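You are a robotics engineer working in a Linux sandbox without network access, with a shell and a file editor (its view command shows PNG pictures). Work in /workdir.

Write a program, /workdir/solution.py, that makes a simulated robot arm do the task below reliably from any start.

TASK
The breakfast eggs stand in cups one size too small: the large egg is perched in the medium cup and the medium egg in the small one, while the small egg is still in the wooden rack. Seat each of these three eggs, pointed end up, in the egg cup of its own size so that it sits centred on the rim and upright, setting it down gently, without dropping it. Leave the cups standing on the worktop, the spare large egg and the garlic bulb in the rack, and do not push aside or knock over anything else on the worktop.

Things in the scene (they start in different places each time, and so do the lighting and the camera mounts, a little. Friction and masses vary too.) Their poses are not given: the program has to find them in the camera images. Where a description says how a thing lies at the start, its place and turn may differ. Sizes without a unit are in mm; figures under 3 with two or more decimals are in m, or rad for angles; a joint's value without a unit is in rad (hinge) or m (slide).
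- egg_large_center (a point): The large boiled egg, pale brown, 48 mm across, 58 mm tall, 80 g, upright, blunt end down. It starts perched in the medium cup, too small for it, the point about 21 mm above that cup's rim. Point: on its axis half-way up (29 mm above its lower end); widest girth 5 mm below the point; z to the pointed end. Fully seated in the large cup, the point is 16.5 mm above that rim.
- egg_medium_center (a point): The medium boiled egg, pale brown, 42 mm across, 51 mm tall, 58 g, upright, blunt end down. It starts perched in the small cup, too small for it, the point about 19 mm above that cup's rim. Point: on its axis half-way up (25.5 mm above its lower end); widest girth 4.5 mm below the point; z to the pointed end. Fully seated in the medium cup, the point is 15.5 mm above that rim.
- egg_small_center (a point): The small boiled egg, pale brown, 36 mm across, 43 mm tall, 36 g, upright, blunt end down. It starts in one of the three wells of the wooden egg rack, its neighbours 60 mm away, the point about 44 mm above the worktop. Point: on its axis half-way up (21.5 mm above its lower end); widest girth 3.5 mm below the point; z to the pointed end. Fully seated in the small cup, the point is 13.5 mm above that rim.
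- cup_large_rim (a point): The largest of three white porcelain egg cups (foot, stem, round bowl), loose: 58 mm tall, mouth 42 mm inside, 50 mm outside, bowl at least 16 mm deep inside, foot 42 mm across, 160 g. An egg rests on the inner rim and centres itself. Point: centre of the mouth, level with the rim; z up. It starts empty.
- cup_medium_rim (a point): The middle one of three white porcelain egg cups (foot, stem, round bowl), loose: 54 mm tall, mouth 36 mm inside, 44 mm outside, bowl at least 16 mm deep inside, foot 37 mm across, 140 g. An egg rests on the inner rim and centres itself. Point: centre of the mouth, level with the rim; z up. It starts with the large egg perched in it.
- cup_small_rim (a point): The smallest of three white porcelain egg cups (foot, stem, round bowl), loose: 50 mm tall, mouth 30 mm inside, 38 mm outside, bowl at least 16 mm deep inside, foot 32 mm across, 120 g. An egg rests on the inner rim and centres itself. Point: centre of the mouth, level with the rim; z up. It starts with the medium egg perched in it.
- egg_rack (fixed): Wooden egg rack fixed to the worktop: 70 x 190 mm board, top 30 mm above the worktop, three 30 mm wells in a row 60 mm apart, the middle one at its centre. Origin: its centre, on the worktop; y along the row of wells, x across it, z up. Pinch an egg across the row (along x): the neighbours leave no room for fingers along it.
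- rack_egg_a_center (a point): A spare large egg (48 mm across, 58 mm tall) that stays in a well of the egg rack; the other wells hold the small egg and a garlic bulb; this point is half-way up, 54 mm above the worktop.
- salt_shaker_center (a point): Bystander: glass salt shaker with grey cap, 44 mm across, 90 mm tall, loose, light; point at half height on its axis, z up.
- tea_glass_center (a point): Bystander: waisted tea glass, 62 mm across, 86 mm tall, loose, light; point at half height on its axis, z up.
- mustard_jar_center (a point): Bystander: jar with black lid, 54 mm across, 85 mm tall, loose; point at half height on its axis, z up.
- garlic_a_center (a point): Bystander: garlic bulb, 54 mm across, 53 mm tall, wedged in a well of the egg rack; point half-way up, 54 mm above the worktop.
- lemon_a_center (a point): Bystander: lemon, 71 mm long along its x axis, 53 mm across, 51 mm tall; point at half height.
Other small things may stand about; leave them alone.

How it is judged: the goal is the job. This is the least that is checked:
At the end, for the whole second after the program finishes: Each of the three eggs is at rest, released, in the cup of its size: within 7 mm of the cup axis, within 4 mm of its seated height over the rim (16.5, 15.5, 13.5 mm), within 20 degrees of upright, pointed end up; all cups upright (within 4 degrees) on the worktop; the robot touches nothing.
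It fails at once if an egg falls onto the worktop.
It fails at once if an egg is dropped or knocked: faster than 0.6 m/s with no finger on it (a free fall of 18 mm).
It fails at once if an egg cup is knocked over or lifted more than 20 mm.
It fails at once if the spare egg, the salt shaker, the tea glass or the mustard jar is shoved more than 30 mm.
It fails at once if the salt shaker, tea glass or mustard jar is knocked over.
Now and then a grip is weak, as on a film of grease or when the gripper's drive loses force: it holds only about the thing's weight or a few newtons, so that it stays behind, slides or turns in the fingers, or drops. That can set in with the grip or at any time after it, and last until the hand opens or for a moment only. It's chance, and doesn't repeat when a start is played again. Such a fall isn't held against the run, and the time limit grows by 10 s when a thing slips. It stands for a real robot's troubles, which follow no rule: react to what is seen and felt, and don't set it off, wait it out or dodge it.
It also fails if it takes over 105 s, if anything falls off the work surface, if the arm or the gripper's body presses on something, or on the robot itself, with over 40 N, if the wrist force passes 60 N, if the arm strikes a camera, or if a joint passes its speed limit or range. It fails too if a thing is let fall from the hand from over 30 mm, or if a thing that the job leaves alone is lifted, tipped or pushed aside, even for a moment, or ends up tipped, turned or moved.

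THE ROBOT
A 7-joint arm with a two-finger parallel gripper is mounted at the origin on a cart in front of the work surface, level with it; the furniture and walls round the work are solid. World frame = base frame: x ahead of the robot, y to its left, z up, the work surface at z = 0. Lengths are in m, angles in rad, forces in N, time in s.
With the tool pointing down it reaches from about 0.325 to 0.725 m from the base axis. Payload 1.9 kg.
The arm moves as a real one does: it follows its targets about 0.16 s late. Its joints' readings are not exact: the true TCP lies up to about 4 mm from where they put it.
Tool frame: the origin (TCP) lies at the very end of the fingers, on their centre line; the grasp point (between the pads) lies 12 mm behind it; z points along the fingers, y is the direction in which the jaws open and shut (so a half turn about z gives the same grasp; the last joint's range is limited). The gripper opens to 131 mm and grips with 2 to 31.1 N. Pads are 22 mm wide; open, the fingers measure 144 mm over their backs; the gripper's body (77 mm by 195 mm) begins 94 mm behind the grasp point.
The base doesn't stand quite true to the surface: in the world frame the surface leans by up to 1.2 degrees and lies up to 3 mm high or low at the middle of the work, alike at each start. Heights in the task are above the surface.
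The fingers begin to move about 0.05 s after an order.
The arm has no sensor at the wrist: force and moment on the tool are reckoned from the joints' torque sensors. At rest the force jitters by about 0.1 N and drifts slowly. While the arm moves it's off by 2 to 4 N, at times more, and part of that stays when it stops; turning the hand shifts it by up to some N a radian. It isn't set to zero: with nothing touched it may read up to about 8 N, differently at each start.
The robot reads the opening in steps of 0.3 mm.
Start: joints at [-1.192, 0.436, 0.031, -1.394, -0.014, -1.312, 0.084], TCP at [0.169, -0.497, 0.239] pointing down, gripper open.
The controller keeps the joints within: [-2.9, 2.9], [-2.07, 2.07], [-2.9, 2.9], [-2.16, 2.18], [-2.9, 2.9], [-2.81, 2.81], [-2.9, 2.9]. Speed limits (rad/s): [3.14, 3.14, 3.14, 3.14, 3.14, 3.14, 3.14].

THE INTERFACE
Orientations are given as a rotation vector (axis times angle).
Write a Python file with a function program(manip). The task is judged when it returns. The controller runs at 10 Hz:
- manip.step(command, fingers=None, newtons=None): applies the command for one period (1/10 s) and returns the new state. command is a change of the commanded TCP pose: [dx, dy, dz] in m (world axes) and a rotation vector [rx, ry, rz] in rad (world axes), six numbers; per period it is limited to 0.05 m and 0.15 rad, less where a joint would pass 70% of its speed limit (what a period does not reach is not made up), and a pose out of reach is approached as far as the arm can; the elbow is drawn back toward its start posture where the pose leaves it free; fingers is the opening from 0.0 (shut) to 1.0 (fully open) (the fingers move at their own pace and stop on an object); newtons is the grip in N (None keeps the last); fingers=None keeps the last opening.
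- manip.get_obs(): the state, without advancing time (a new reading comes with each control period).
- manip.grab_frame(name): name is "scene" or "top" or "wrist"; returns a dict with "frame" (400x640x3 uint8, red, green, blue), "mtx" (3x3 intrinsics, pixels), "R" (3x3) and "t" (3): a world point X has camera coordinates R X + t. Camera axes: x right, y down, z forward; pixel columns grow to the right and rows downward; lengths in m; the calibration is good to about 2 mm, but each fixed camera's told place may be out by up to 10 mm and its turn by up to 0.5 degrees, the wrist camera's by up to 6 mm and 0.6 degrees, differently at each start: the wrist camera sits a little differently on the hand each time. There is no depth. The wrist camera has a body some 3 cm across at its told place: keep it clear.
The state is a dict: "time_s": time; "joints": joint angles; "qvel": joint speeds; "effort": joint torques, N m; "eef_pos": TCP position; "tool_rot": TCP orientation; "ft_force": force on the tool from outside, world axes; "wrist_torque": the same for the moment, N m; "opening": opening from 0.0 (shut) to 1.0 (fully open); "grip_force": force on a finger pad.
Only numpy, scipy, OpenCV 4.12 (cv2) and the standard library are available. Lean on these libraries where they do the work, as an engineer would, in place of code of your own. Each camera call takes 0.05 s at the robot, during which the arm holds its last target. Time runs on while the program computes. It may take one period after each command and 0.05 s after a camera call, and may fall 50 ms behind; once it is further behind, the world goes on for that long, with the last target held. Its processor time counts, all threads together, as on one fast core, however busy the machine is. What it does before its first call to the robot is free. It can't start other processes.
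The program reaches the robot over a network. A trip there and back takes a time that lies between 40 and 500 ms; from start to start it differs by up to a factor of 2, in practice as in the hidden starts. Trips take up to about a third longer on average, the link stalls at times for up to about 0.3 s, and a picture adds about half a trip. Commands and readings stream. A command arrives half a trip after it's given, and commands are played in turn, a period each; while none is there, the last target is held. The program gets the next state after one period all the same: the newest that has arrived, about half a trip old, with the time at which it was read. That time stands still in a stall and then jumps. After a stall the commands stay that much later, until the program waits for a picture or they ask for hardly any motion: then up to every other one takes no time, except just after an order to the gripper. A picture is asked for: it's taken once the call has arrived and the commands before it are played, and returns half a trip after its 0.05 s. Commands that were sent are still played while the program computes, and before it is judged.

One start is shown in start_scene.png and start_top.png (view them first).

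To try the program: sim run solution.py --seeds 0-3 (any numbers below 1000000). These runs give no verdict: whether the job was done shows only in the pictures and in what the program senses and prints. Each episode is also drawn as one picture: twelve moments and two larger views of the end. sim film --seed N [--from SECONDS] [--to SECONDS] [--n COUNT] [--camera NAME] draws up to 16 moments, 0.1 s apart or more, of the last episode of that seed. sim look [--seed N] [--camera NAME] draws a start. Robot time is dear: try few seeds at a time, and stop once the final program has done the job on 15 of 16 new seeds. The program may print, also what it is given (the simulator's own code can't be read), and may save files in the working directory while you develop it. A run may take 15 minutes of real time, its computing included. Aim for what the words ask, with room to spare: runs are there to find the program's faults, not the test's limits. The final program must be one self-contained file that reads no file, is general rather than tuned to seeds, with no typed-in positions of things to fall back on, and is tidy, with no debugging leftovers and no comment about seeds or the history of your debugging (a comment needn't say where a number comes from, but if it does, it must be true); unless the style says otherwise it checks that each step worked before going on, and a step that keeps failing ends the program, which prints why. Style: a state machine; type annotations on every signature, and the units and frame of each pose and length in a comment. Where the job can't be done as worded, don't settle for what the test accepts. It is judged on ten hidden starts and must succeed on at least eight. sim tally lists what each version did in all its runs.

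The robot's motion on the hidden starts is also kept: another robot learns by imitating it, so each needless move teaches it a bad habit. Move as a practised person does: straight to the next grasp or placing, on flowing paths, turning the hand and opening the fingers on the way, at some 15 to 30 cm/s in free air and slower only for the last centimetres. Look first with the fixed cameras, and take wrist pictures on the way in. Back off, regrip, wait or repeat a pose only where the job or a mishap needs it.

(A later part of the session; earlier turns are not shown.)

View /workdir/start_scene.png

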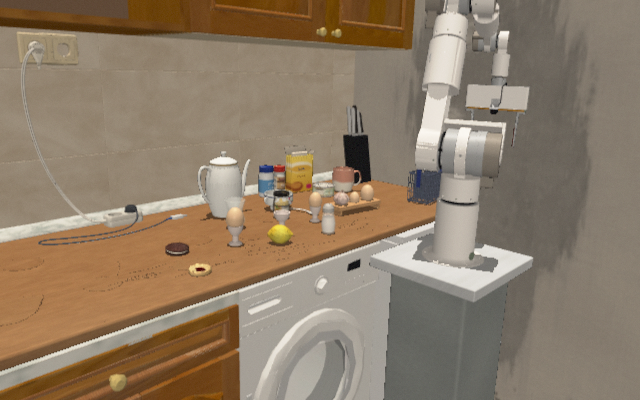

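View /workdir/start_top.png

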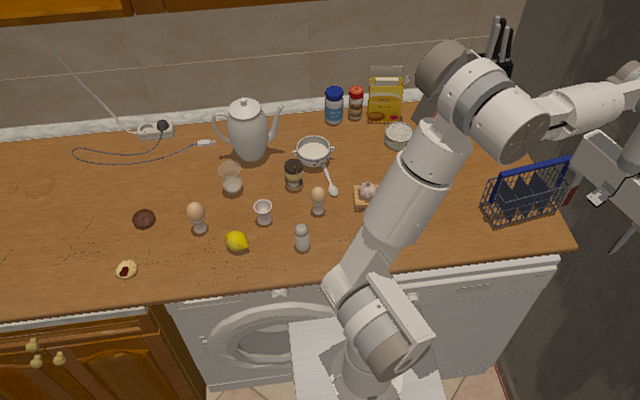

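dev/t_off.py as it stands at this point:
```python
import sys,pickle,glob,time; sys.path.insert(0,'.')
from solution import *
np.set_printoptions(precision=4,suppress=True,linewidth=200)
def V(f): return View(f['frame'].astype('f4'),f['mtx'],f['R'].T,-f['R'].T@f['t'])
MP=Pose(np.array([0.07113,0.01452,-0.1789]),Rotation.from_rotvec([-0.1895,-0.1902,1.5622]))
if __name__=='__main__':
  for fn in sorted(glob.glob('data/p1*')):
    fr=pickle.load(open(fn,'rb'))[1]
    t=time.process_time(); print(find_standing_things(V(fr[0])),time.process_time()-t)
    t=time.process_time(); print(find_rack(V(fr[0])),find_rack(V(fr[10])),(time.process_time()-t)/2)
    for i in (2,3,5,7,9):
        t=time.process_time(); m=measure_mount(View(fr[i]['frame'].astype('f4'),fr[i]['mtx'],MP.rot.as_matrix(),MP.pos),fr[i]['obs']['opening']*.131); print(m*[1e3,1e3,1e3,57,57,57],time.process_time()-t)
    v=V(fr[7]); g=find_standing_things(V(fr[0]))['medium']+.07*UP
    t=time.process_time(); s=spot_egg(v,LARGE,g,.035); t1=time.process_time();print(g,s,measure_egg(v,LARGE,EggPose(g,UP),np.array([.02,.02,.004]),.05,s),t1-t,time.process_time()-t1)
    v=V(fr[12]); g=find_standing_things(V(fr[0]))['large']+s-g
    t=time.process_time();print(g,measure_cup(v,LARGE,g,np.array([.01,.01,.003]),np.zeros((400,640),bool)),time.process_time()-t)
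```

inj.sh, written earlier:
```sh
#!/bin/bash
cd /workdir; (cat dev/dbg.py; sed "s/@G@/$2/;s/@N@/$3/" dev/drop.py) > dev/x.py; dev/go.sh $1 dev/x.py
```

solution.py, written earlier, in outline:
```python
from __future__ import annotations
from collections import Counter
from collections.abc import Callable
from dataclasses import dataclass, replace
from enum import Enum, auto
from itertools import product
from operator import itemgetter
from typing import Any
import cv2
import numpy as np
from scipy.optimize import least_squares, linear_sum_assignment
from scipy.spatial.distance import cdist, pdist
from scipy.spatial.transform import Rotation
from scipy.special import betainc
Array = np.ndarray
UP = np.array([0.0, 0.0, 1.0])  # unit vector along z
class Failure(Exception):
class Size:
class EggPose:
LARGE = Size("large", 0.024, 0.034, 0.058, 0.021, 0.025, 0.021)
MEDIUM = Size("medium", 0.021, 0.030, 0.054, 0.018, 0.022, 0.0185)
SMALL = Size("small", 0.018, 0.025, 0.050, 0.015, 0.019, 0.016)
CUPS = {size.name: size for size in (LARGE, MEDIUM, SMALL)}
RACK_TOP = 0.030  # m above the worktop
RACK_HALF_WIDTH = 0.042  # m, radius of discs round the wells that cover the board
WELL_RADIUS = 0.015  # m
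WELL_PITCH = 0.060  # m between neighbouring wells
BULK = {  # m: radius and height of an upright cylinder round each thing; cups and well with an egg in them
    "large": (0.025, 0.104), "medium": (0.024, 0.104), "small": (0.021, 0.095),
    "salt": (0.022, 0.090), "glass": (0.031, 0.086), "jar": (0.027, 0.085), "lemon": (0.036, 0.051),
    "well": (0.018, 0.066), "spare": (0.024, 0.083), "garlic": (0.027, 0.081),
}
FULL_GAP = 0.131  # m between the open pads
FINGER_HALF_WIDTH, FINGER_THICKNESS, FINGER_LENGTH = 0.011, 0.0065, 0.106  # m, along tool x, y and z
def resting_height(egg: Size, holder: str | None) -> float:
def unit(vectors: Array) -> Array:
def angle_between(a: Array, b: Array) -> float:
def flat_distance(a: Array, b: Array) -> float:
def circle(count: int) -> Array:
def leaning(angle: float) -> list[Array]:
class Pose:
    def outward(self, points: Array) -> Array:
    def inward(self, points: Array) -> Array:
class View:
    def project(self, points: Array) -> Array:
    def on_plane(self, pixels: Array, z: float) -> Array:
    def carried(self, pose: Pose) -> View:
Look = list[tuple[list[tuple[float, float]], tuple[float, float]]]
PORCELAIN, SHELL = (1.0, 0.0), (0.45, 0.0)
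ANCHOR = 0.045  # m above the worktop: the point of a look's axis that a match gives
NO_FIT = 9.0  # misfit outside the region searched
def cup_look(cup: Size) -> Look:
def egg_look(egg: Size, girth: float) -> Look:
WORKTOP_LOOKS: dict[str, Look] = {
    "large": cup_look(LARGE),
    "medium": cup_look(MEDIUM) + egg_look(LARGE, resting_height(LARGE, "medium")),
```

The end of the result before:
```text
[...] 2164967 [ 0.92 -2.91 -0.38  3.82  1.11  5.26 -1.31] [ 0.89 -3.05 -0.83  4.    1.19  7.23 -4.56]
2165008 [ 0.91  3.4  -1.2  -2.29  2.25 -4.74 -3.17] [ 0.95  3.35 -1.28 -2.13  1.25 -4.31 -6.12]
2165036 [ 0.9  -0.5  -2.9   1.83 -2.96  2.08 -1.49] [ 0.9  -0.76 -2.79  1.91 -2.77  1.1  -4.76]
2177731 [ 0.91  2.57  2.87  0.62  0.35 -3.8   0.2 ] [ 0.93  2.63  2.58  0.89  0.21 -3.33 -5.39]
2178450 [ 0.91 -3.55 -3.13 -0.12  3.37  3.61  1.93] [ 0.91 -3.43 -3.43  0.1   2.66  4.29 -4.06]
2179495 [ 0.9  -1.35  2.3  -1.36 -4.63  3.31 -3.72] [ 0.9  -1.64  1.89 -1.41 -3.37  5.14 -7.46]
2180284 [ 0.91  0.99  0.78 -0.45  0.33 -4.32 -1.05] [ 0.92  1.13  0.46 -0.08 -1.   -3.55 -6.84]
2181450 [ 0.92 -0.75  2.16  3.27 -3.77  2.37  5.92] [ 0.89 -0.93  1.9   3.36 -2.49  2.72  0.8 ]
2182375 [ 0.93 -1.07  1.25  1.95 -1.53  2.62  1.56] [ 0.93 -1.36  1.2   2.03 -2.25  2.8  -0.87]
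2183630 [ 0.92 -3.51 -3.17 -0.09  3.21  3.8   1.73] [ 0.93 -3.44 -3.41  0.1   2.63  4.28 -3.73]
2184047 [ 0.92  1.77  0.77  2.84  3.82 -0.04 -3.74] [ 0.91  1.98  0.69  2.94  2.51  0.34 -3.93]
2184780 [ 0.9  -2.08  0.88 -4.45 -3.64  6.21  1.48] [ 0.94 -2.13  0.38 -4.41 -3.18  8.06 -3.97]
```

```bash
cd /workdir && cat > dev/t_tint.py <<'E'
import sys; sys.path.insert(0,'dev')
from t_off import *
import solution as S
f=pickle.load(open('data/p0.pkl','rb'))[1]['top']; R=[]
for s in range(4,141):
    im=cv2.imread(f'looks/top_{s}.png'); v=View(im[...,::-1].astype('f4'),f['mtx'],f['R'].T,-f['R'].T@f['t'])
    o=find_standing_things(v)
    e=inner_tint(v,v.project(o['medium']+.082*UP+.015*circle(24))); c=inner_tint(v,v.project(o['large']+.056*UP+.02*circle(24)))
    w=np.median(tint(v.image[reach_region(v)]),axis=0); R.append(np.r_[s,e,c,w,np.linalg.norm(e-w),np.median(v.image[reach_region(v)][:,0])])
R=np.array(R); np.set_printoptions(precision=2); print(np.percentile(R,[0,2,50,98,100],axis=0)[:,1:]); print(R[np.argsort(R[:,2])[[0,1,2,-3,-2,-1]]]); print(R[np.argsort(R[:,-1])[[0,1,2,-3,-2,-1]]])
print(R[np.isin(R[:,0],[34,39,120,71,98,140,51,16])])
E
python3 dev/t_tint.py
cat >> dev/dbg.py <<'E'
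_fo=fit_outline; _SH=[]
def fit_outline(view,model,spread,own_tint,*a,**k):
    r=_fo(view,model,spread,own_tint,*a,**k); _SH.append((len(spread),round(r[1],2),round(float(np.ravel(own_tint)[-1]),2))); return r
_trace(Job,'leave',lambda s,a,r:f'{_SH}')
E
```

```text
[[  0.8    0.57   0.88   0.77   0.7    0.39   0.17 117.  ]
 [  0.82   0.59   0.91   0.78   0.71   0.4    0.19 119.72]
 [  0.85   0.66   0.96   0.88   0.74   0.46   0.23 139.  ]
 [  0.87   0.71   1.     0.96   0.76   0.49   0.26 159.  ]
 [  0.91   0.76   1.03   0.99   0.8    0.53   0.26 161.  ]]
[[ 17.     0.8    0.57   0.88   0.78   0.7    0.4    0.2  130.  ]
 [ 99.     0.82   0.59   0.92   0.79   0.72   0.39   0.22 150.  ]
 [ 67.     0.81   0.59   0.93   0.83   0.71   0.41   0.2  135.  ]
 [ 61.     0.87   0.71   1.     0.96   0.76   0.49   0.25 149.  ]
 [ 33.     0.88   0.72   1.     0.97   0.76   0.49   0.26 143.  ]
 [ 78.     0.91   0.76   1.03   0.99   0.8    0.53   0.25 149.  ]]
[[ 20.     0.85   0.66   0.93   0.87   0.74   0.47   0.22 117.  ]
 [140.     0.85   0.67   1.     0.91   0.76   0.48   0.21 118.  ]
 [110.     0.84   0.62   0.96   0.88   0.73   0.43   0.22 119.  ]
 [ 31.     0.85   0.65   0.99   0.87   0.75   0.45   0.22 159.  ]
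 [101.     0.85   0.68   0.95   0.89   0.75   0.46   0.24 160.  ]
 [100.     0.83   0.61   0.92   0.8    0.74   0.45   0.18 161.  ]]
[[ 16.     0.86   0.67   0.97   0.88   0.75   0.45   0.24 155.  ]
 [ 34.     0.82   0.61   0.92   0.81   0.73   0.43   0.19 150.  ]
 [ 39.     0.85   0.66   0.96   0.88   0.73   0.44   0.25 150.  ]
 [ 51.     0.84   0.62   0.92   0.84   0.72   0.41   0.24 145.  ]
 [ 71.     0.83   0.62   0.96   0.86   0.75   0.47   0.17 139.  ]
 [ 98.     0.85   0.65   0.94   0.86   0.74   0.45   0.23 149.  ]
 [120.     0.87   0.69   0.94   0.88   0.76   0.47   0.25 155.  ]
 [140.     0.85   0.67   1.     0.91   0.76   0.48   0.21 118.  ]]
```

```bash
cd /workdir && cat > dev/t_tint2.py <<'E'
import sys; sys.path.insert(0,'dev')
from t_off import *
R=[]
for fn in sorted(glob.glob('data/r_*')):
    fr=[f for f in pickle.load(open(fn,'rb'))[1] if f['name']=='wrist'][1:]; row=[]
    for f in fr:
        if f['obs']['grip_force']<8: continue
        v=View(f['frame'].astype('f4'),f['mtx'],MP.rot.as_matrix(),MP.pos)
        e=inner_tint(v,v.project(np.array([0,0,-.006])+.015*circle(24)))[1]; b=tint(v.image[::8,::8])[...,1]; w=np.median(b); row.append((e,w,e/w,np.median(b[b>.75]) /w))
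    if row: print(fn[7:14],*np.array(row).round(2)); R+=row
print(np.percentile(R,[0,5,50,95,100],axis=0))
E
python3 dev/t_tint2.py
```

```text
2154544 [0.52 0.31 1.7  2.67] [0.52 0.31 1.67 2.66] [0.52 0.3  1.7  2.83]
2160757 [0.52 0.31 1.69 2.65] [0.52 0.31 1.67 2.66] [0.52 0.3  1.69 2.8 ]
2160780 [0.56 0.34 1.68 2.64] [0.56 0.33 1.69 2.64] [0.55 0.34 1.64 2.65]
2160792 [0.55 0.33 1.68 2.71] [0.54 0.32 1.67 2.83] [0.54 0.33 1.63 2.69]
2160798 [0.56 0.35 1.63 2.56] [0.56 0.35 1.6  2.59] [0.57 0.35 1.61 2.54]
2162788 [0.57 0.33 1.72 2.96] [0.57 0.33 1.73 2.84] [0.57 0.33 1.73 2.81]
2162818 [0.52 0.32 1.63 2.86] [0.52 0.32 1.6  2.67] [0.52 0.31 1.64 2.82]
2162820 [0.55 0.33 1.67 2.84] [0.54 0.34 1.61 2.63] [0.55 0.33 1.65 2.72]
2162846 [0.49 0.29 1.69 2.95] [0.48 0.28 1.71 3.11] [0.48 0.28 1.7  3.01]
2163798 [0.56 0.35 1.63 2.55] [0.57 0.34 1.68 2.68] [0.57 0.34 1.68 2.69] [0.57 0.35 1.6  2.54]
2164955 [0.51 0.31 1.64 2.7 ] [0.51 0.31 1.64 2.68] [0.52 0.32 1.64 2.64]
2164967 [0.58 0.37 1.58 2.45] [0.59 0.36 1.63 2.7 ] [0.59 0.37 1.6  2.22]
2165008 [0.58 0.34 1.72 2.84] [0.61 0.34 1.81 2.6 ] [0.59 0.34 1.73 2.7 ]
2165036 [0.56 0.33 1.69 2.58] [0.56 0.34 1.68 2.59] [0.56 0.32 1.72 2.65]
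2177731 [0.51 0.3  1.68 2.81] [0.51 0.31 1.63 2.82] [0.51 0.32 1.62 2.73]
2178450 [0.54 0.33 1.67 2.84] [0.55 0.33 1.66 2.76] [0.54 0.32 1.66 2.76]
2179495 [0.57 0.37 1.55 2.5 ] [0.57 0.34 1.67 2.76] [0.56 0.35 1.62 2.65]
2180284 [0.52 0.32 1.65 2.86] [0.52 0.31 1.67 2.75] [0.53 0.32 1.66 2.79]
2181450 [0.54 0.33 1.66 2.7 ] [0.54 0.33 1.63 2.74] [0.55 0.33 1.65 2.64]
2182375 [0.65 0.36 1.81 2.58] [0.61 0.36 1.68 2.52] [0.6  0.37 1.6  2.56] [0.59 0.37 1.59 2.57]
2183630 [0.55 0.33 1.67 2.84] [0.54 0.33 1.66 2.81] [0.54 0.34 1.58 2.55] [0.53 0.32 1.65 2.75]
2184780 [0.53 0.32 1.66 2.86] [0.53 0.32 1.67 2.79] [0.53 0.32 1.67 2.77] [0.53 0.33 1.62 2.74]
[[0.4797 0.2802 1.5544 2.2227]
 [0.5071 0.3045 1.5958 2.5297]
 [0.5445 0.3279 1.6644 2.6964]
 [0.5942 0.3676 1.7291 2.9109]
 [0.6459 0.3729 1.8105 3.1137]]
```

```bash
cd /workdir && dev/inj.sh 16 1 10; dev/inj.sh 78 1 23; dev/inj.sh 17 2 11
```

```text
seed 16: ran (27.43 s, 0.42 s of it while the program computed)
  peaks (forces smoothed over 0.04 s; joint_speed as a share of its limit): {'wrist_N': 7.64, 'joint_speed': 0.22}
  printed:
      1.0 s:   choose_stance [ 0.518   0.1553  0.0639 -0.3272  0.    ] room 0.043
      4.6 s:   find_egg medium EggPose(centre=array([0.5244, 0.167 , 0.0685]), axis=array([-0.0004, -0.0018,  1.    ])) d=[ 0.0063  0.0117 -0.0014]
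      6.0 s:   choose_stance [ 0.4301  0.1199  0.0636 -0.3272  0.    ] room 0.040
    INJECT 6.9583
      7.5 s: the large egg has slipped from the fingers
      7.6 s:   choose_stance [ 0.4301  0.1199  0.0636 -0.3272  0.    ] room 0.040
      8.5 s:   find_egg large EggPose(centre=array([0.4302, 0.1198, 0.0693]), axis=array([-0.1095, -0.1243,  0.9862])) d=[ 0.0001 -0.0001 -0.0003]
      8.5 s: the large egg sits in its cup, 0.1 mm off its axis, leaning 10 degrees
      8.5 s:   choose_stance [ 0.4682  0.3083  0.0587 -0.0654  0.    ] room 0.054
     10.2 s:   find_egg small EggPose(centre=array([0.4687, 0.3065, 0.0643]), axis=array([-0.0221, -0.0311,  0.9993])) d=[ 0.0005 -0.0018 -0.0004]
     11.5 s:   choose_stance [ 0.5244  0.167   0.0588 -0.0654  0.    ] room 0.033
     13.2 s:   find_held_egg EggPose(centre=array([-0.0003, -0.0001, -0.0051]), axis=array([-0.0111,  0.0065, -0.9999]))
              cup moved [-0.0003  0.0004 -0.0002]
     14.5 s:   set_down State.RELEASE [ 0.0001 -0.0004  0.0009]
     15.3 s:   find_held_egg EggPose(centre=array([-0.0002,  0.0007, -0.0064]), axis=array([ 0.0072,  0.0128, -0.9999]))
     15.3 s: the medium egg sits in its cup, 0.9 mm off its axis, leaning 1 degrees
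     15.3 s:   choose_stance [ 0.3827 -0.2958  0.0327 -2.0225  0.    ] room 0.032
     18.2 s:   find_egg well EggPose(centre=array([ 0.3856, -0.2979,  0.0389]), axis=array([ 0.0391, -0.0174,  0.9991])) d=[ 0.0029 -0.0021  0.0002]
     19.6 s:   choose_stance [ 0.4687  0.3065  0.0526 -0.059   0.    ] room 0.053
     23.1 s:   find_held_egg EggPose(centre=array([ 0.0007, -0.0001, -0.0074]), axis=array([ 0.0258,  0.0131, -0.9996]))
              cup moved [-0.0009  0.0003  0.0001]
     24.4 s:   set_down State.RELEASE [ 0.0009 -0.0006  0.0023]
     25.2 s:   find_held_egg EggPose(centre=array([ 0.0014,  0.0005, -0.0087]), axis=array([-0.0242,  0.0381, -0.999 ]))
     25.2 s: the small egg sits in its cup, 1.0 mm off its axis, leaning 3 degrees
     25.9 s: all three eggs are seated
     25.9 s:   leave [(6, 0.65, 0.38), (6, 0.91, 0.57), (5, 0.92, 0.54), (5, 0.81, 0.55), (5, 0.82, 0.54), (5, 0.74, 0.54), (5, 0.81, 0.54), (5, 0.82, 0.54), (5, 0.87, 0.54), (5, 0.87, 0.54), (3, 0.88, 0.88), (5, 0.88, 0.54), (5, 0.88, 0.54), (5, 0.8, 0.55), (5, 0.8, 0.54), (5, 0.75, 0.55), (5, 0.79, 0.54), (5, 0.78, 0.55), (3, 0.9, 0.88), (5, 0.87, 0.55)]
    WEAK []
    LOG /workdir/data/r_2191703.pkl
seed 16 drawn, picture: /workdir/pics/film_28_16.png
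1 run
seed 78: ran (43.26 s, 0.4 s of it while the program computed)
  peaks (forces smoothed over 0.04 s; joint_speed as a share of its limit): {'wrist_N': 30.44, 'joint_speed': 0.39}
  printed:
      1.0 s:   choose_stance [ 0.4447  0.0116  0.0639 -0.589   0.    ] room 0.062
      4.0 s:   find_egg medium EggPose(centre=array([0.431 , 0.0138, 0.0689]), axis=array([-0.0059, -0.0014,  1.    ])) d=[-0.0137  0.0022 -0.0009]
      5.3 s:   choose_stance [ 0.5145  0.2508  0.0636 -0.1963  0.    ] room 0.036
      7.5 s:   find_held_egg EggPose(centre=array([-0.0001, -0.0001, -0.0056]), axis=array([ 0.0035,  0.002 , -1.    ]))
              cup moved [0.0014 0.0009 0.0014]
    INJECT 7.975
      8.5 s:   set_down State.RELEASE [ 0.0006 -0.0005  0.0117]
      9.3 s:   find_held_egg EggPose(centre=array([-0.0004, -0.0009,  0.0034]), axis=array([ 0.1601,  0.1251, -0.9791]))
      9.3 s: the large egg does not sit upright in its cup yet
      9.3 s:   choose_stance [ 0.5161  0.2515  0.063  -0.8567 -0.    ] room 0.034
     10.8 s:   find_egg large EggPose(centre=array([0.5158, 0.2532, 0.0683]), axis=array([ 0.0968, -0.1741,  0.98  ])) d=[ 0.0002  0.0011 -0.0001]
     12.1 s:   choose_stance [ 0.5177  0.2513  0.0629 -0.2022  0.2043] room 0.034
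     13.9 s:   find_held_egg EggPose(centre=array([-0.0005,  0.    , -0.0054]), axis=array([ 0.2068, -0.0008, -0.9784]))
              cup moved [-0.0005  0.0011  0.0009]
     15.3 s:   set_down State.RELEASE [ 0.0002 -0.0005  0.0008]
     16.0 s:   find_held_egg EggPose(centre=array([-0.0022,  0.0004, -0.0055]), axis=array([ 0.7513,  0.1141, -0.6501]))
     16.0 s: the large egg does not sit upright in its cup yet
     16.0 s:   choose_stance [ 0.516   0.2518  0.0623 -0.3895 -0.    ] room 0.033
     17.5 s:   find_egg large EggPose(centre=array([0.5143, 0.2537, 0.0684]), axis=array([ 0.454 , -0.2615,  0.8518])) d=[0.0004 0.001  0.0001]
     18.8 s:   choose_stance [ 0.5202  0.2514  0.0656 -0.2586  0.6608] room 0.030
     21.0 s:   find_held_egg EggPose(centre=array([-0.0009, -0.    , -0.0043]), axis=array([-0.0229,  0.0076, -0.9997]))
     21.0 s: the large egg lies otherwise in the fingers than expected
     21.0 s:   choose_stance [ 0.5163  0.2526  0.0641 -0.1277  0.    ] room 0.036
     21.0 s:   choose_stance [ 0.5163  0.2526  0.0641 -0.1277  0.    ] room 0.036
     22.9 s:   find_held_egg EggPose(centre=array([-0.0011, -0.0001, -0.0036]), axis=array([-0.0447,  0.0075, -0.999 ]))
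              cup moved [0.0006 0.0002 0.0012]
     24.1 s:   set_down State.RELEASE [ 0.0001 -0.0001  0.0008]
     24.9 s:   find_held_egg EggPose(centre=array([-0.0016,  0.0004, -0.0036]), axis=array([-0.0338,  0.0136, -0.9993]))
     24.9 s: the large egg sits in its cup, 0.6 mm off its axis, leaning 2 degrees
     24.9 s:   choose_stance [0.4196 0.3246 0.0571 0.0032 0.    ] room 0.027
     26.5 s:   find_egg small EggPose(centre=array([0.4149, 0.3213, 0.0643]), axis=array([-0.0144, -0.0027,  0.9999])) d=[-0.0047 -0.0033  0.0012]
     27.8 s:   choose_stance [0.431  0.0138 0.0575 0.0032 0.    ] room 0.055
     30.1 s:   find_held_egg EggPose(centre=array([-0.0002, -0.0001, -0.006 ]), axis=array([ 0.0004,  0.0166, -0.9999]))
              cup moved [-0.0002 -0.0002  0.0003]
     31.4 s:   set_down State.RELEASE [-0.0001 -0.0005  0.0009]
     32.0 s:   find_held_egg EggPose(centre=array([-0.0009,  0.0011, -0.0074]), axis=array([ 0.0154,  0.0115, -0.9998]))
     32.0 s: the medium egg sits in its cup, 0.9 mm off its axis, leaning 1 degrees
     32.0 s:   choose_stance [ 0.4039 -0.193   0.0329 -1.5224  0.    ] room 0.030
     34.4 s:   find_egg well EggPose(centre=array([ 0.4055, -0.1921,  0.0384]), axis=array([ 0.0017, -0.0043,  1.    ])) d=[ 0.0015  0.0009 -0.0005]
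     35.8 s:   choose_stance [0.4149 0.3213 0.0533 0.0484 0.    ] room 0.028
     39.1 s:   find_held_egg EggPose(centre=array([ 0.0003, -0.0001, -0.0064]), axis=array([-0.0209, -0.002 , -0.9998]))
              cup moved [-0.0005  0.0002  0.0002]
     40.4 s:   set_down State.RELEASE [ 0.0003 -0.0007  0.0012]
     41.0 s:   find_held_egg EggPose(centre=array([ 0.0007,  0.0008, -0.0085]), axis=array([-0.0057,  0.0089, -0.9999]))
     41.0 s: the small egg sits in its cup, 1.0 mm off its axis, leaning 1 degrees
     41.7 s: all three eggs are seated
     41.7 s:   leave [(6, 0.88, 0.38), (6, 0.9, 0.37), (5, 0.93, 0.63), (5, 0.92, 0.63), (3, 0.89, 0.88), (5, 0.92, 0.63), (5, 0.87, 0.64), (5, 0.89, 0.65), (3, 0.95, 0.88), (5, 0.73, 0.65), (5, 0.73, 0.64), (5, 0.85, 0.65), (5, 0.88, 0.64), (5, 0.75, 0.66), (5, 0.92, 0.65), (5, 0.91, 0.64), (3, 0.91, 0.88), (5, 0.92, 0.63), (5, 0.92, 0.63), (5, 0.94, 0.63), (3, 0.93, 0.88), (5, 0.92, 0.63), (5, 0.95, 0.64), (5, 0.89, 0.63), (3, 0.9, 0.88), (5, 0.9, 0.63)]
    WEAK []
    LOG /workdir/data/r_2192984.pkl
seed 78 drawn, picture: /workdir/pics/film_29_78.png
1 run
seed 17: ran (17.95 s, 0.48 s of it while the program computed)
  peaks (forces smoothed over 0.04 s; joint_speed as a share of its limit): {'wrist_N': 7.69, 'joint_speed': 0.21}
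  printed:
      1.0 s:   choose_stance [ 0.4776  0.0048  0.0639 -0.589   0.    ] room 0.062
      4.1 s:   find_egg medium EggPose(centre=array([0.4959, 0.0035, 0.0689]), axis=array([ 0.0162, -0.0171,  0.9997])) d=[ 0.0183 -0.0013 -0.001 ]
      5.6 s:   choose_stance [0.4745 0.3779 0.0636 0.0655 0.    ] room 0.046
      8.2 s:   find_held_egg EggPose(centre=array([-0.0001, -0.    , -0.0054]), axis=array([ 0.0261,  0.0107, -0.9996]))
              cup moved [-0.0081  0.0034  0.0002]
      9.5 s:   set_down State.RELEASE [ 0.0008 -0.0008  0.0026]
     10.2 s:   find_held_egg EggPose(centre=array([ 0.0007,  0.0008, -0.007 ]), axis=array([-0.0028,  0.0112, -0.9999]))
     10.2 s: the large egg sits in its cup, 1.2 mm off its axis, leaning 1 degrees
     10.2 s:   choose_stance [0.4154 0.1741 0.0577 0.0655 0.    ] room 0.025
     12.1 s:   find_egg small EggPose(centre=array([0.4142, 0.1748, 0.0638]), axis=array([-0.0208, -0.0061,  0.9998])) d=[-0.0012  0.0007  0.0001]
     13.4 s:   choose_stance [0.4959 0.0035 0.0574 0.0655 0.    ] room 0.044
    INJECT 14.1333
     14.6 s: the medium egg has slipped from the fingers
     16.4 s:   find_egg medium None d=None
     16.4 s:   find_egg small None d=None
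     16.4 s:   find_egg None EggPose(centre=array([0.4572, 0.1687, 0.0207]), axis=array([ 0.4925,  0.8561, -0.1564])) d=[-0.002  -0.0023  0.0006]
     16.4 s: the medium egg is found at [0.457 0.169 0.021] m
    Stopped: the hand has no room or reach for the medium egg at [0.457 0.169 0.021] m
    WEAK []
    LOG /workdir/data/r_2193530.pkl
seed 17 drawn, picture: /workdir/pics/film_30_17.png
1 run
```

```bash
cd /workdir && python3 - <<'E'
import pickle,numpy as np,cv2
fr=[f for f in pickle.load(open('data/r_2192984.pkl','rb'))[1] if f['name']=='wrist'][3:11]
ims=[]
for f in fr:
    m=cv2.resize(f['frame'][130:330,170:400,::-1],None,fx=2,fy=2,interpolation=cv2.INTER_CUBIC); cv2.putText(m,'%.1f'%f['obs']['time_s'],(5,25),0,.8,(255,255,255),2); ims.append(m)
cv2.imwrite('m.png',np.vstack([np.hstack(ims[:4]),np.hstack(ims[4:])]))
fr=pickle.load(open('data/r_2193530.pkl','rb'))[1]
cv2.imwrite('m2.png',np.hstack([f['frame'][...,::-1] for f in fr[-2:]]))
E
```

View /workdir/m.png

View /workdir/m2.png

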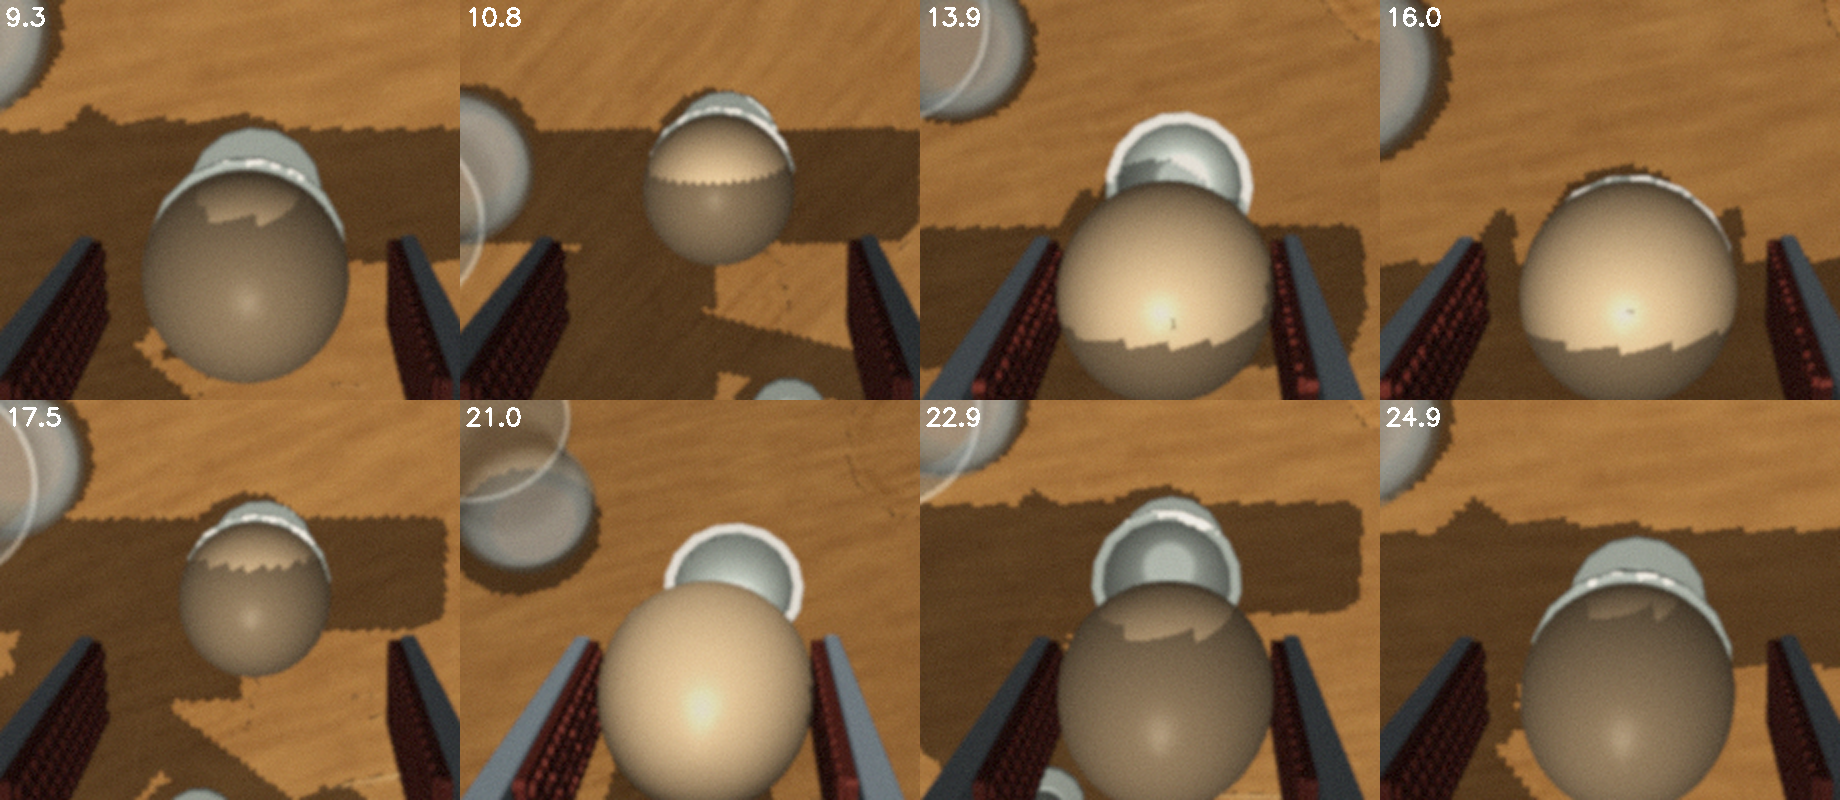

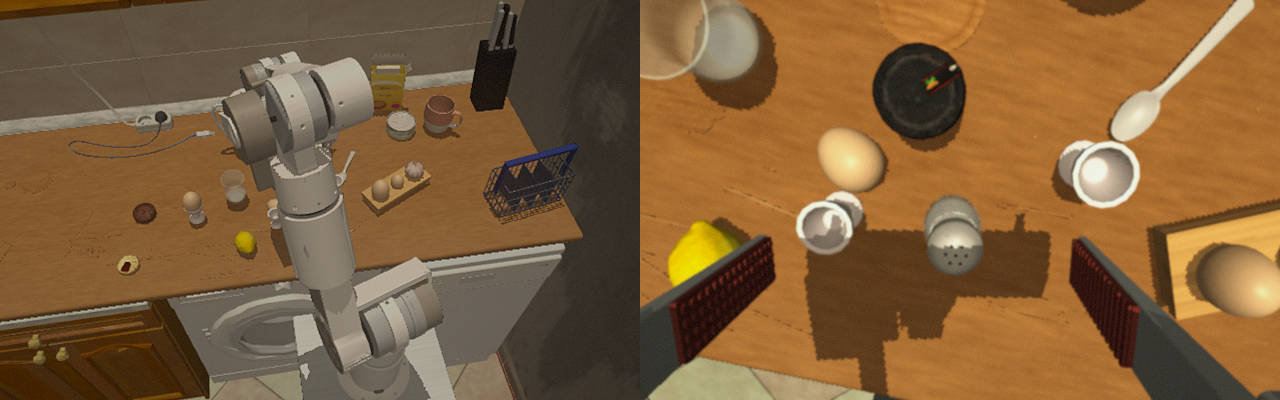

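```bash
cd /workdir && cat > dev/t_h.py <<'E'
import sys; sys.path.insert(0,'dev')
from t_off import *
import solution as S
np.set_printoptions(precision=2)
def load(n):
    fr=[f for f in pickle.load(open(f'data/r_{n}.pkl','rb'))[1] if f['name']=='wrist']
    T=lambda f:View(f['frame'].astype('f4'),f['mtx'],MP.rot.as_matrix(),MP.pos)
    m=measure_mount(T(fr[0]),fr[0]['obs']['opening']*.131)
    return [(f,remounted(T(f),m)) for f in fr]
if __name__=='__main__':
  fe=S.find_edges; last={}
  def spy(view,o,t,r):
    e,c=fe(view,o,t,r); last['e']=(o[0],e,c); return e,c
  S.find_edges=spy; rows=[]
  for n,i,egg,a in ((2192984,6,LARGE,.2),(2191703,6,SMALL,0)):
    f,v=load(n)[i]; print(f['obs']['time_s']); ims=[]
    for turn in (0,-.9):
        ax=Rotation.from_euler('y',turn-a).apply(-UP); c=np.array([0,0,-.006])
        p,s=fit_egg(v,egg,EggPose(c,ax),np.array([.004,.002,.003]),.2,c); print(p.centre*1e3,p.axis,s)
        o,e,k=last['e']; x0,y0=(o.mean(0)-75).astype(int); m=cv2.resize(f['frame'][y0:y0+150,x0:x0+150,::-1],None,fx=6,fy=6,interpolation=cv2.INTER_CUBIC)
        for P,Q,K in zip(o,e,k):
            cv2.circle(m,tuple(((P-[x0,y0]+.5)*6).astype(int).tolist()),2,(255,255,0),-1); cv2.circle(m,tuple(((Q-[x0,y0]+.5)*6).astype(int).tolist()),2,(0,255,0) if K else (0,0,255),-1)
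        ims.append(m)
    rows.append(np.hstack(ims))
  cv2.imwrite('m.png',np.vstack(rows))
E
python3 dev/t_h.py
```

View /workdir/m.png

```text
15.975
[ 0.53  1.07 -5.93] [ 0.1  -0.04 -0.99] 0.7194294933910038
[-2.12  0.36 -5.57] [ 0.75  0.11 -0.66] 0.8519902114460997
15.275
[  9.89   2.71 -29.68] [-0.04  0.   -1.  ] 0.8575549063547495
[  7.74   2.3  -30.31] [ 0.77  0.15 -0.63] 0.8296974583614646
```

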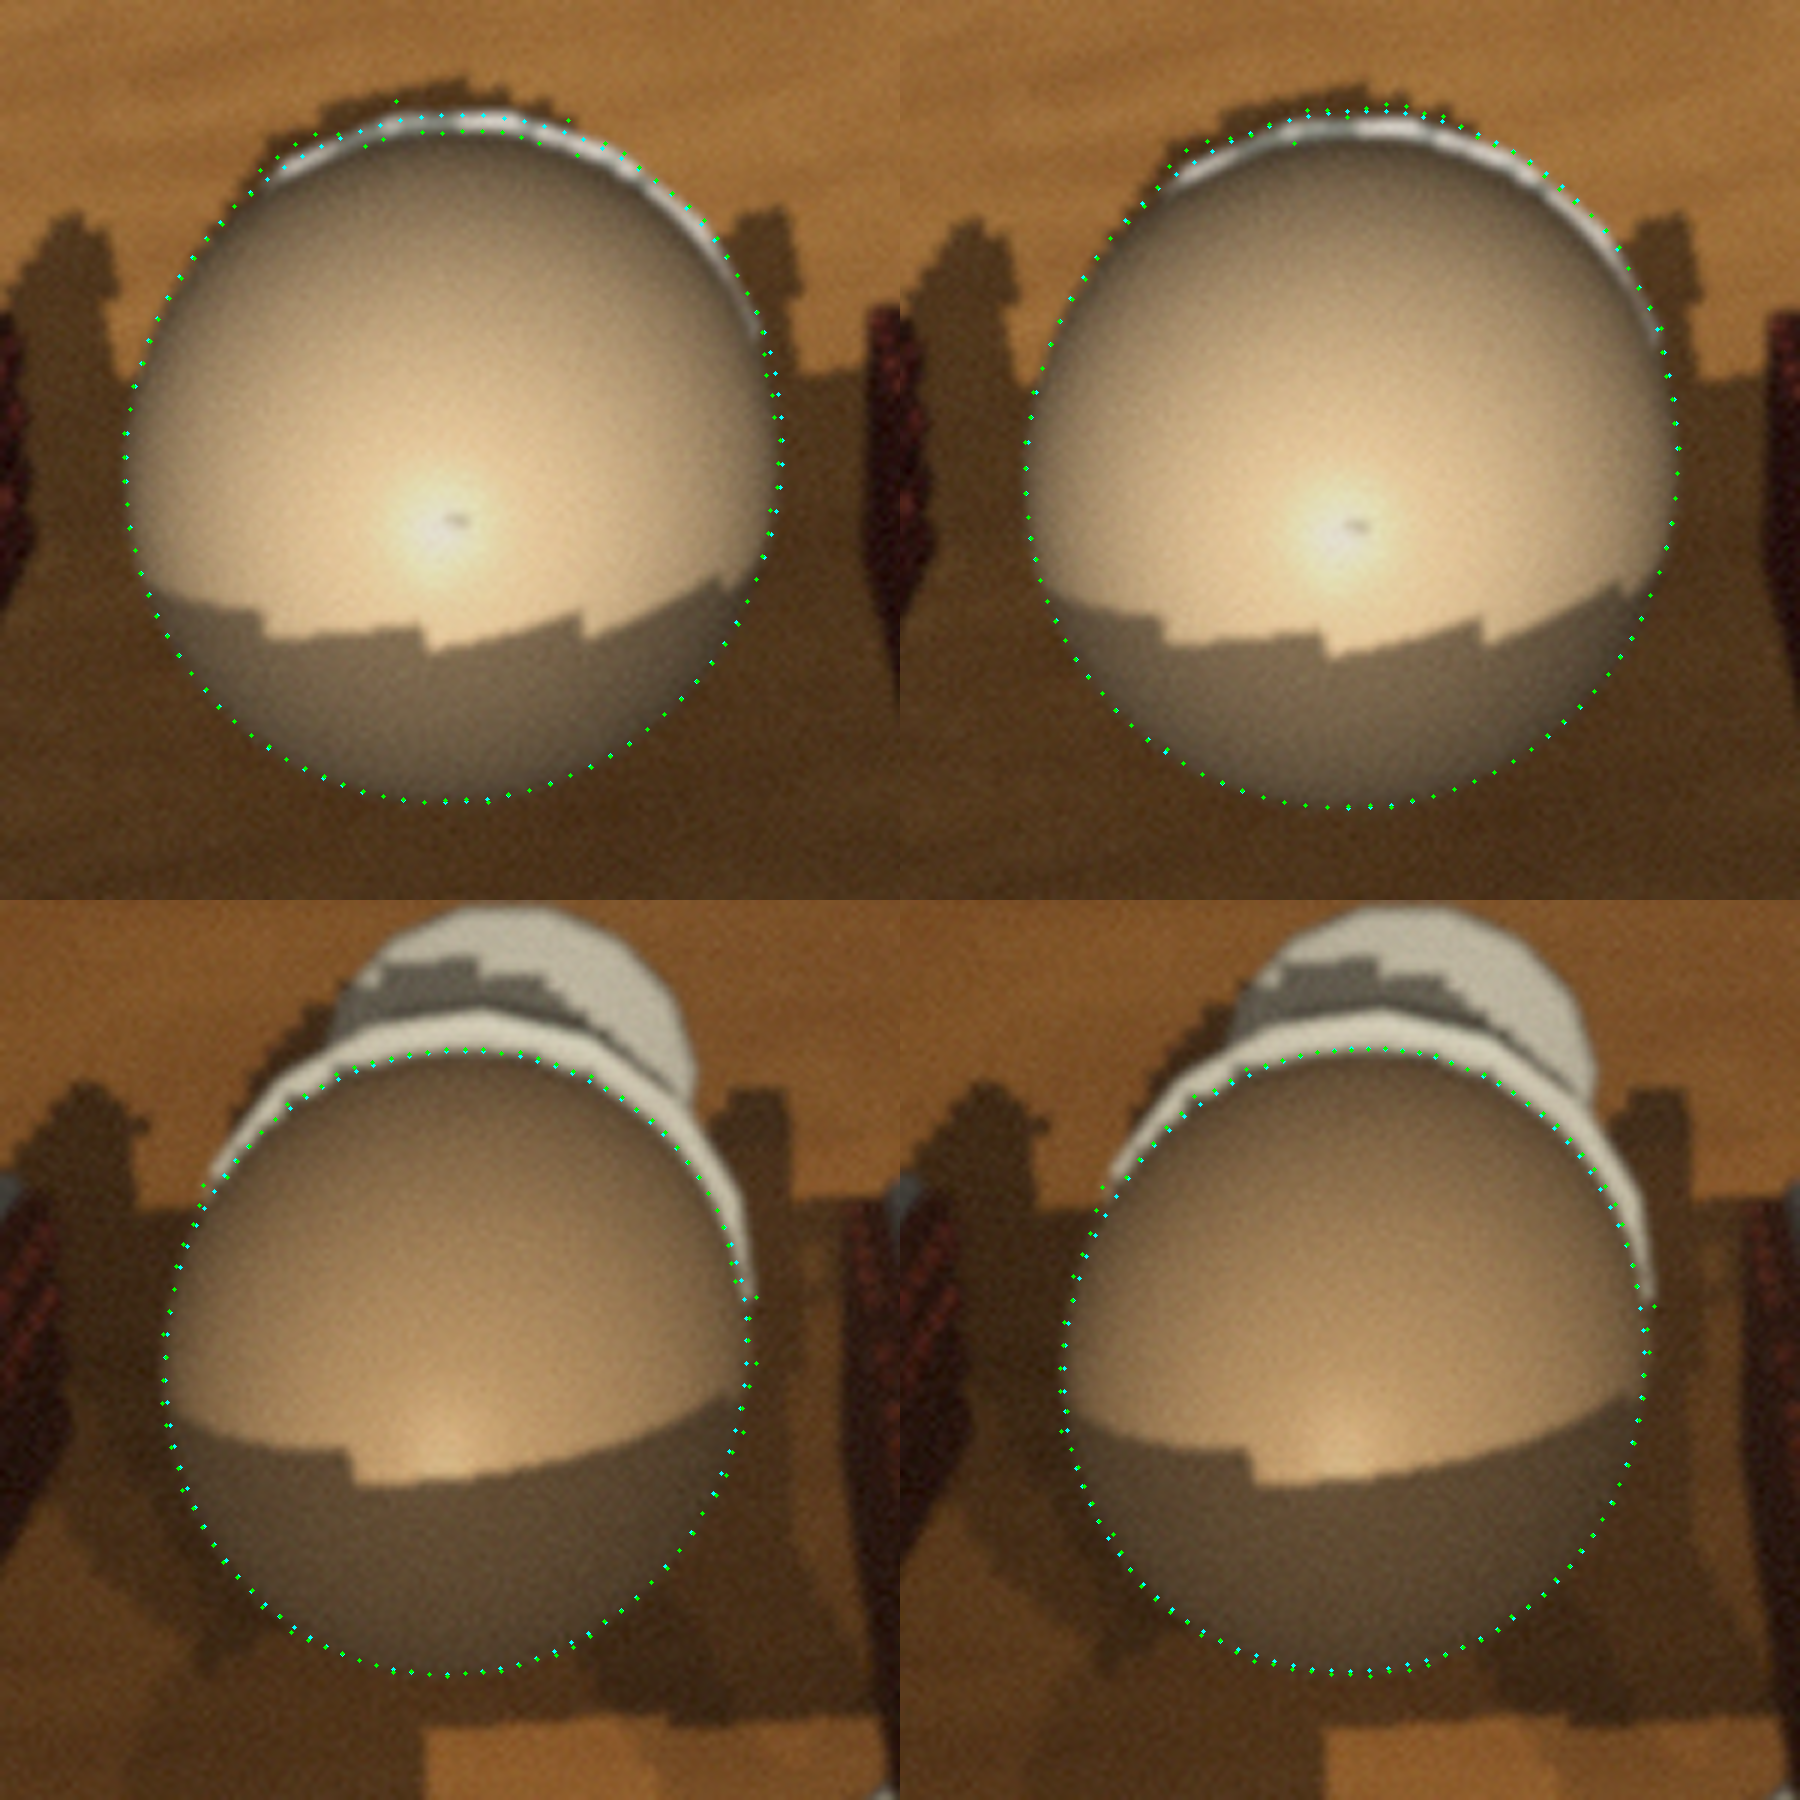

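```bash
cd /workdir && cat > dev/t_gl.py <<'E'
import sys; sys.path.insert(0,'dev')
from t_h import *
def glint_px(v,egg,p,local):
    n=unit(-v.axes[:,2]+local*unit(v.eye-p.centre))
    t=egg.radius**2*n+(egg.tip**2-egg.radius**2)*max(n@p.axis,0)*p.axis
    return v.project(p.centre+t/np.sqrt(t@n))
ims=[];R=[]
for fn in sorted(glob.glob('data/r_*')):
    for f,v in load(fn[7:14])[1:]:
        g=f['obs']['opening']*.131
        egg=[e for e in (LARGE,MEDIUM,SMALL) if abs(g-2*e.radius)<.0015 and f['obs']['grip_force']>8]
        if not egg: continue
        egg=egg[0]; c=np.array([0,0,-.006]); p,s=fit_egg(v,egg,EggPose(c,-UP),np.array([.004,.002,.003]),.2,c)
        if s<.7: continue
        b=v.image[...,2]; d=cv2.GaussianBlur(b,(0,0),2)-cv2.GaussianBlur(b,(0,0),6)
        o=egg_outline(v,egg,p)[0]; m=polygon_mask(v,.6*o+.4*o.mean(0)); pk=np.array(cv2.minMaxLoc(d,m.astype('u1'))[3])
        R.append(np.r_[pk-glint_px(v,egg,p,1),pk-glint_px(v,egg,p,0),d[pk[1],pk[0]]])
        x0,y0=(o.mean(0)-60).astype(int); im=cv2.resize(f['frame'][y0:y0+120,x0:x0+120,::-1],None,fx=1.5,fy=1.5)
        cv2.circle(im,tuple(((glint_px(v,egg,p,1)-[x0,y0]+.5)*1.5).astype(int).tolist()),9,(255,0,0),1); ims.append(im)
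R=np.array(R); print(len(R),np.percentile(R,[0,10,25,50,75,90,100],axis=0))
while len(ims)%10: ims.append(0*ims[0])
cv2.imwrite('m.png',np.vstack([np.hstack(ims[i:i+10]) for i in range(0,len(ims),10)]))
E
python3 dev/t_gl.py
```

View /workdir/m.png

```text
76 [[-22.88 -50.03 -21.09 -53.99   4.26]
 [ -4.28 -28.95  -2.22 -31.98   5.09]
 [ -1.26 -10.54   0.18 -14.15   8.5 ]
 [ -0.45  -0.42   1.1   -3.6   11.52]
 [  0.25   1.02   1.86  -1.9   16.55]
 [  3.69   2.07   5.31  -0.78  22.87]
 [ 32.1   14.46  34.49  10.44  31.  ]]
```

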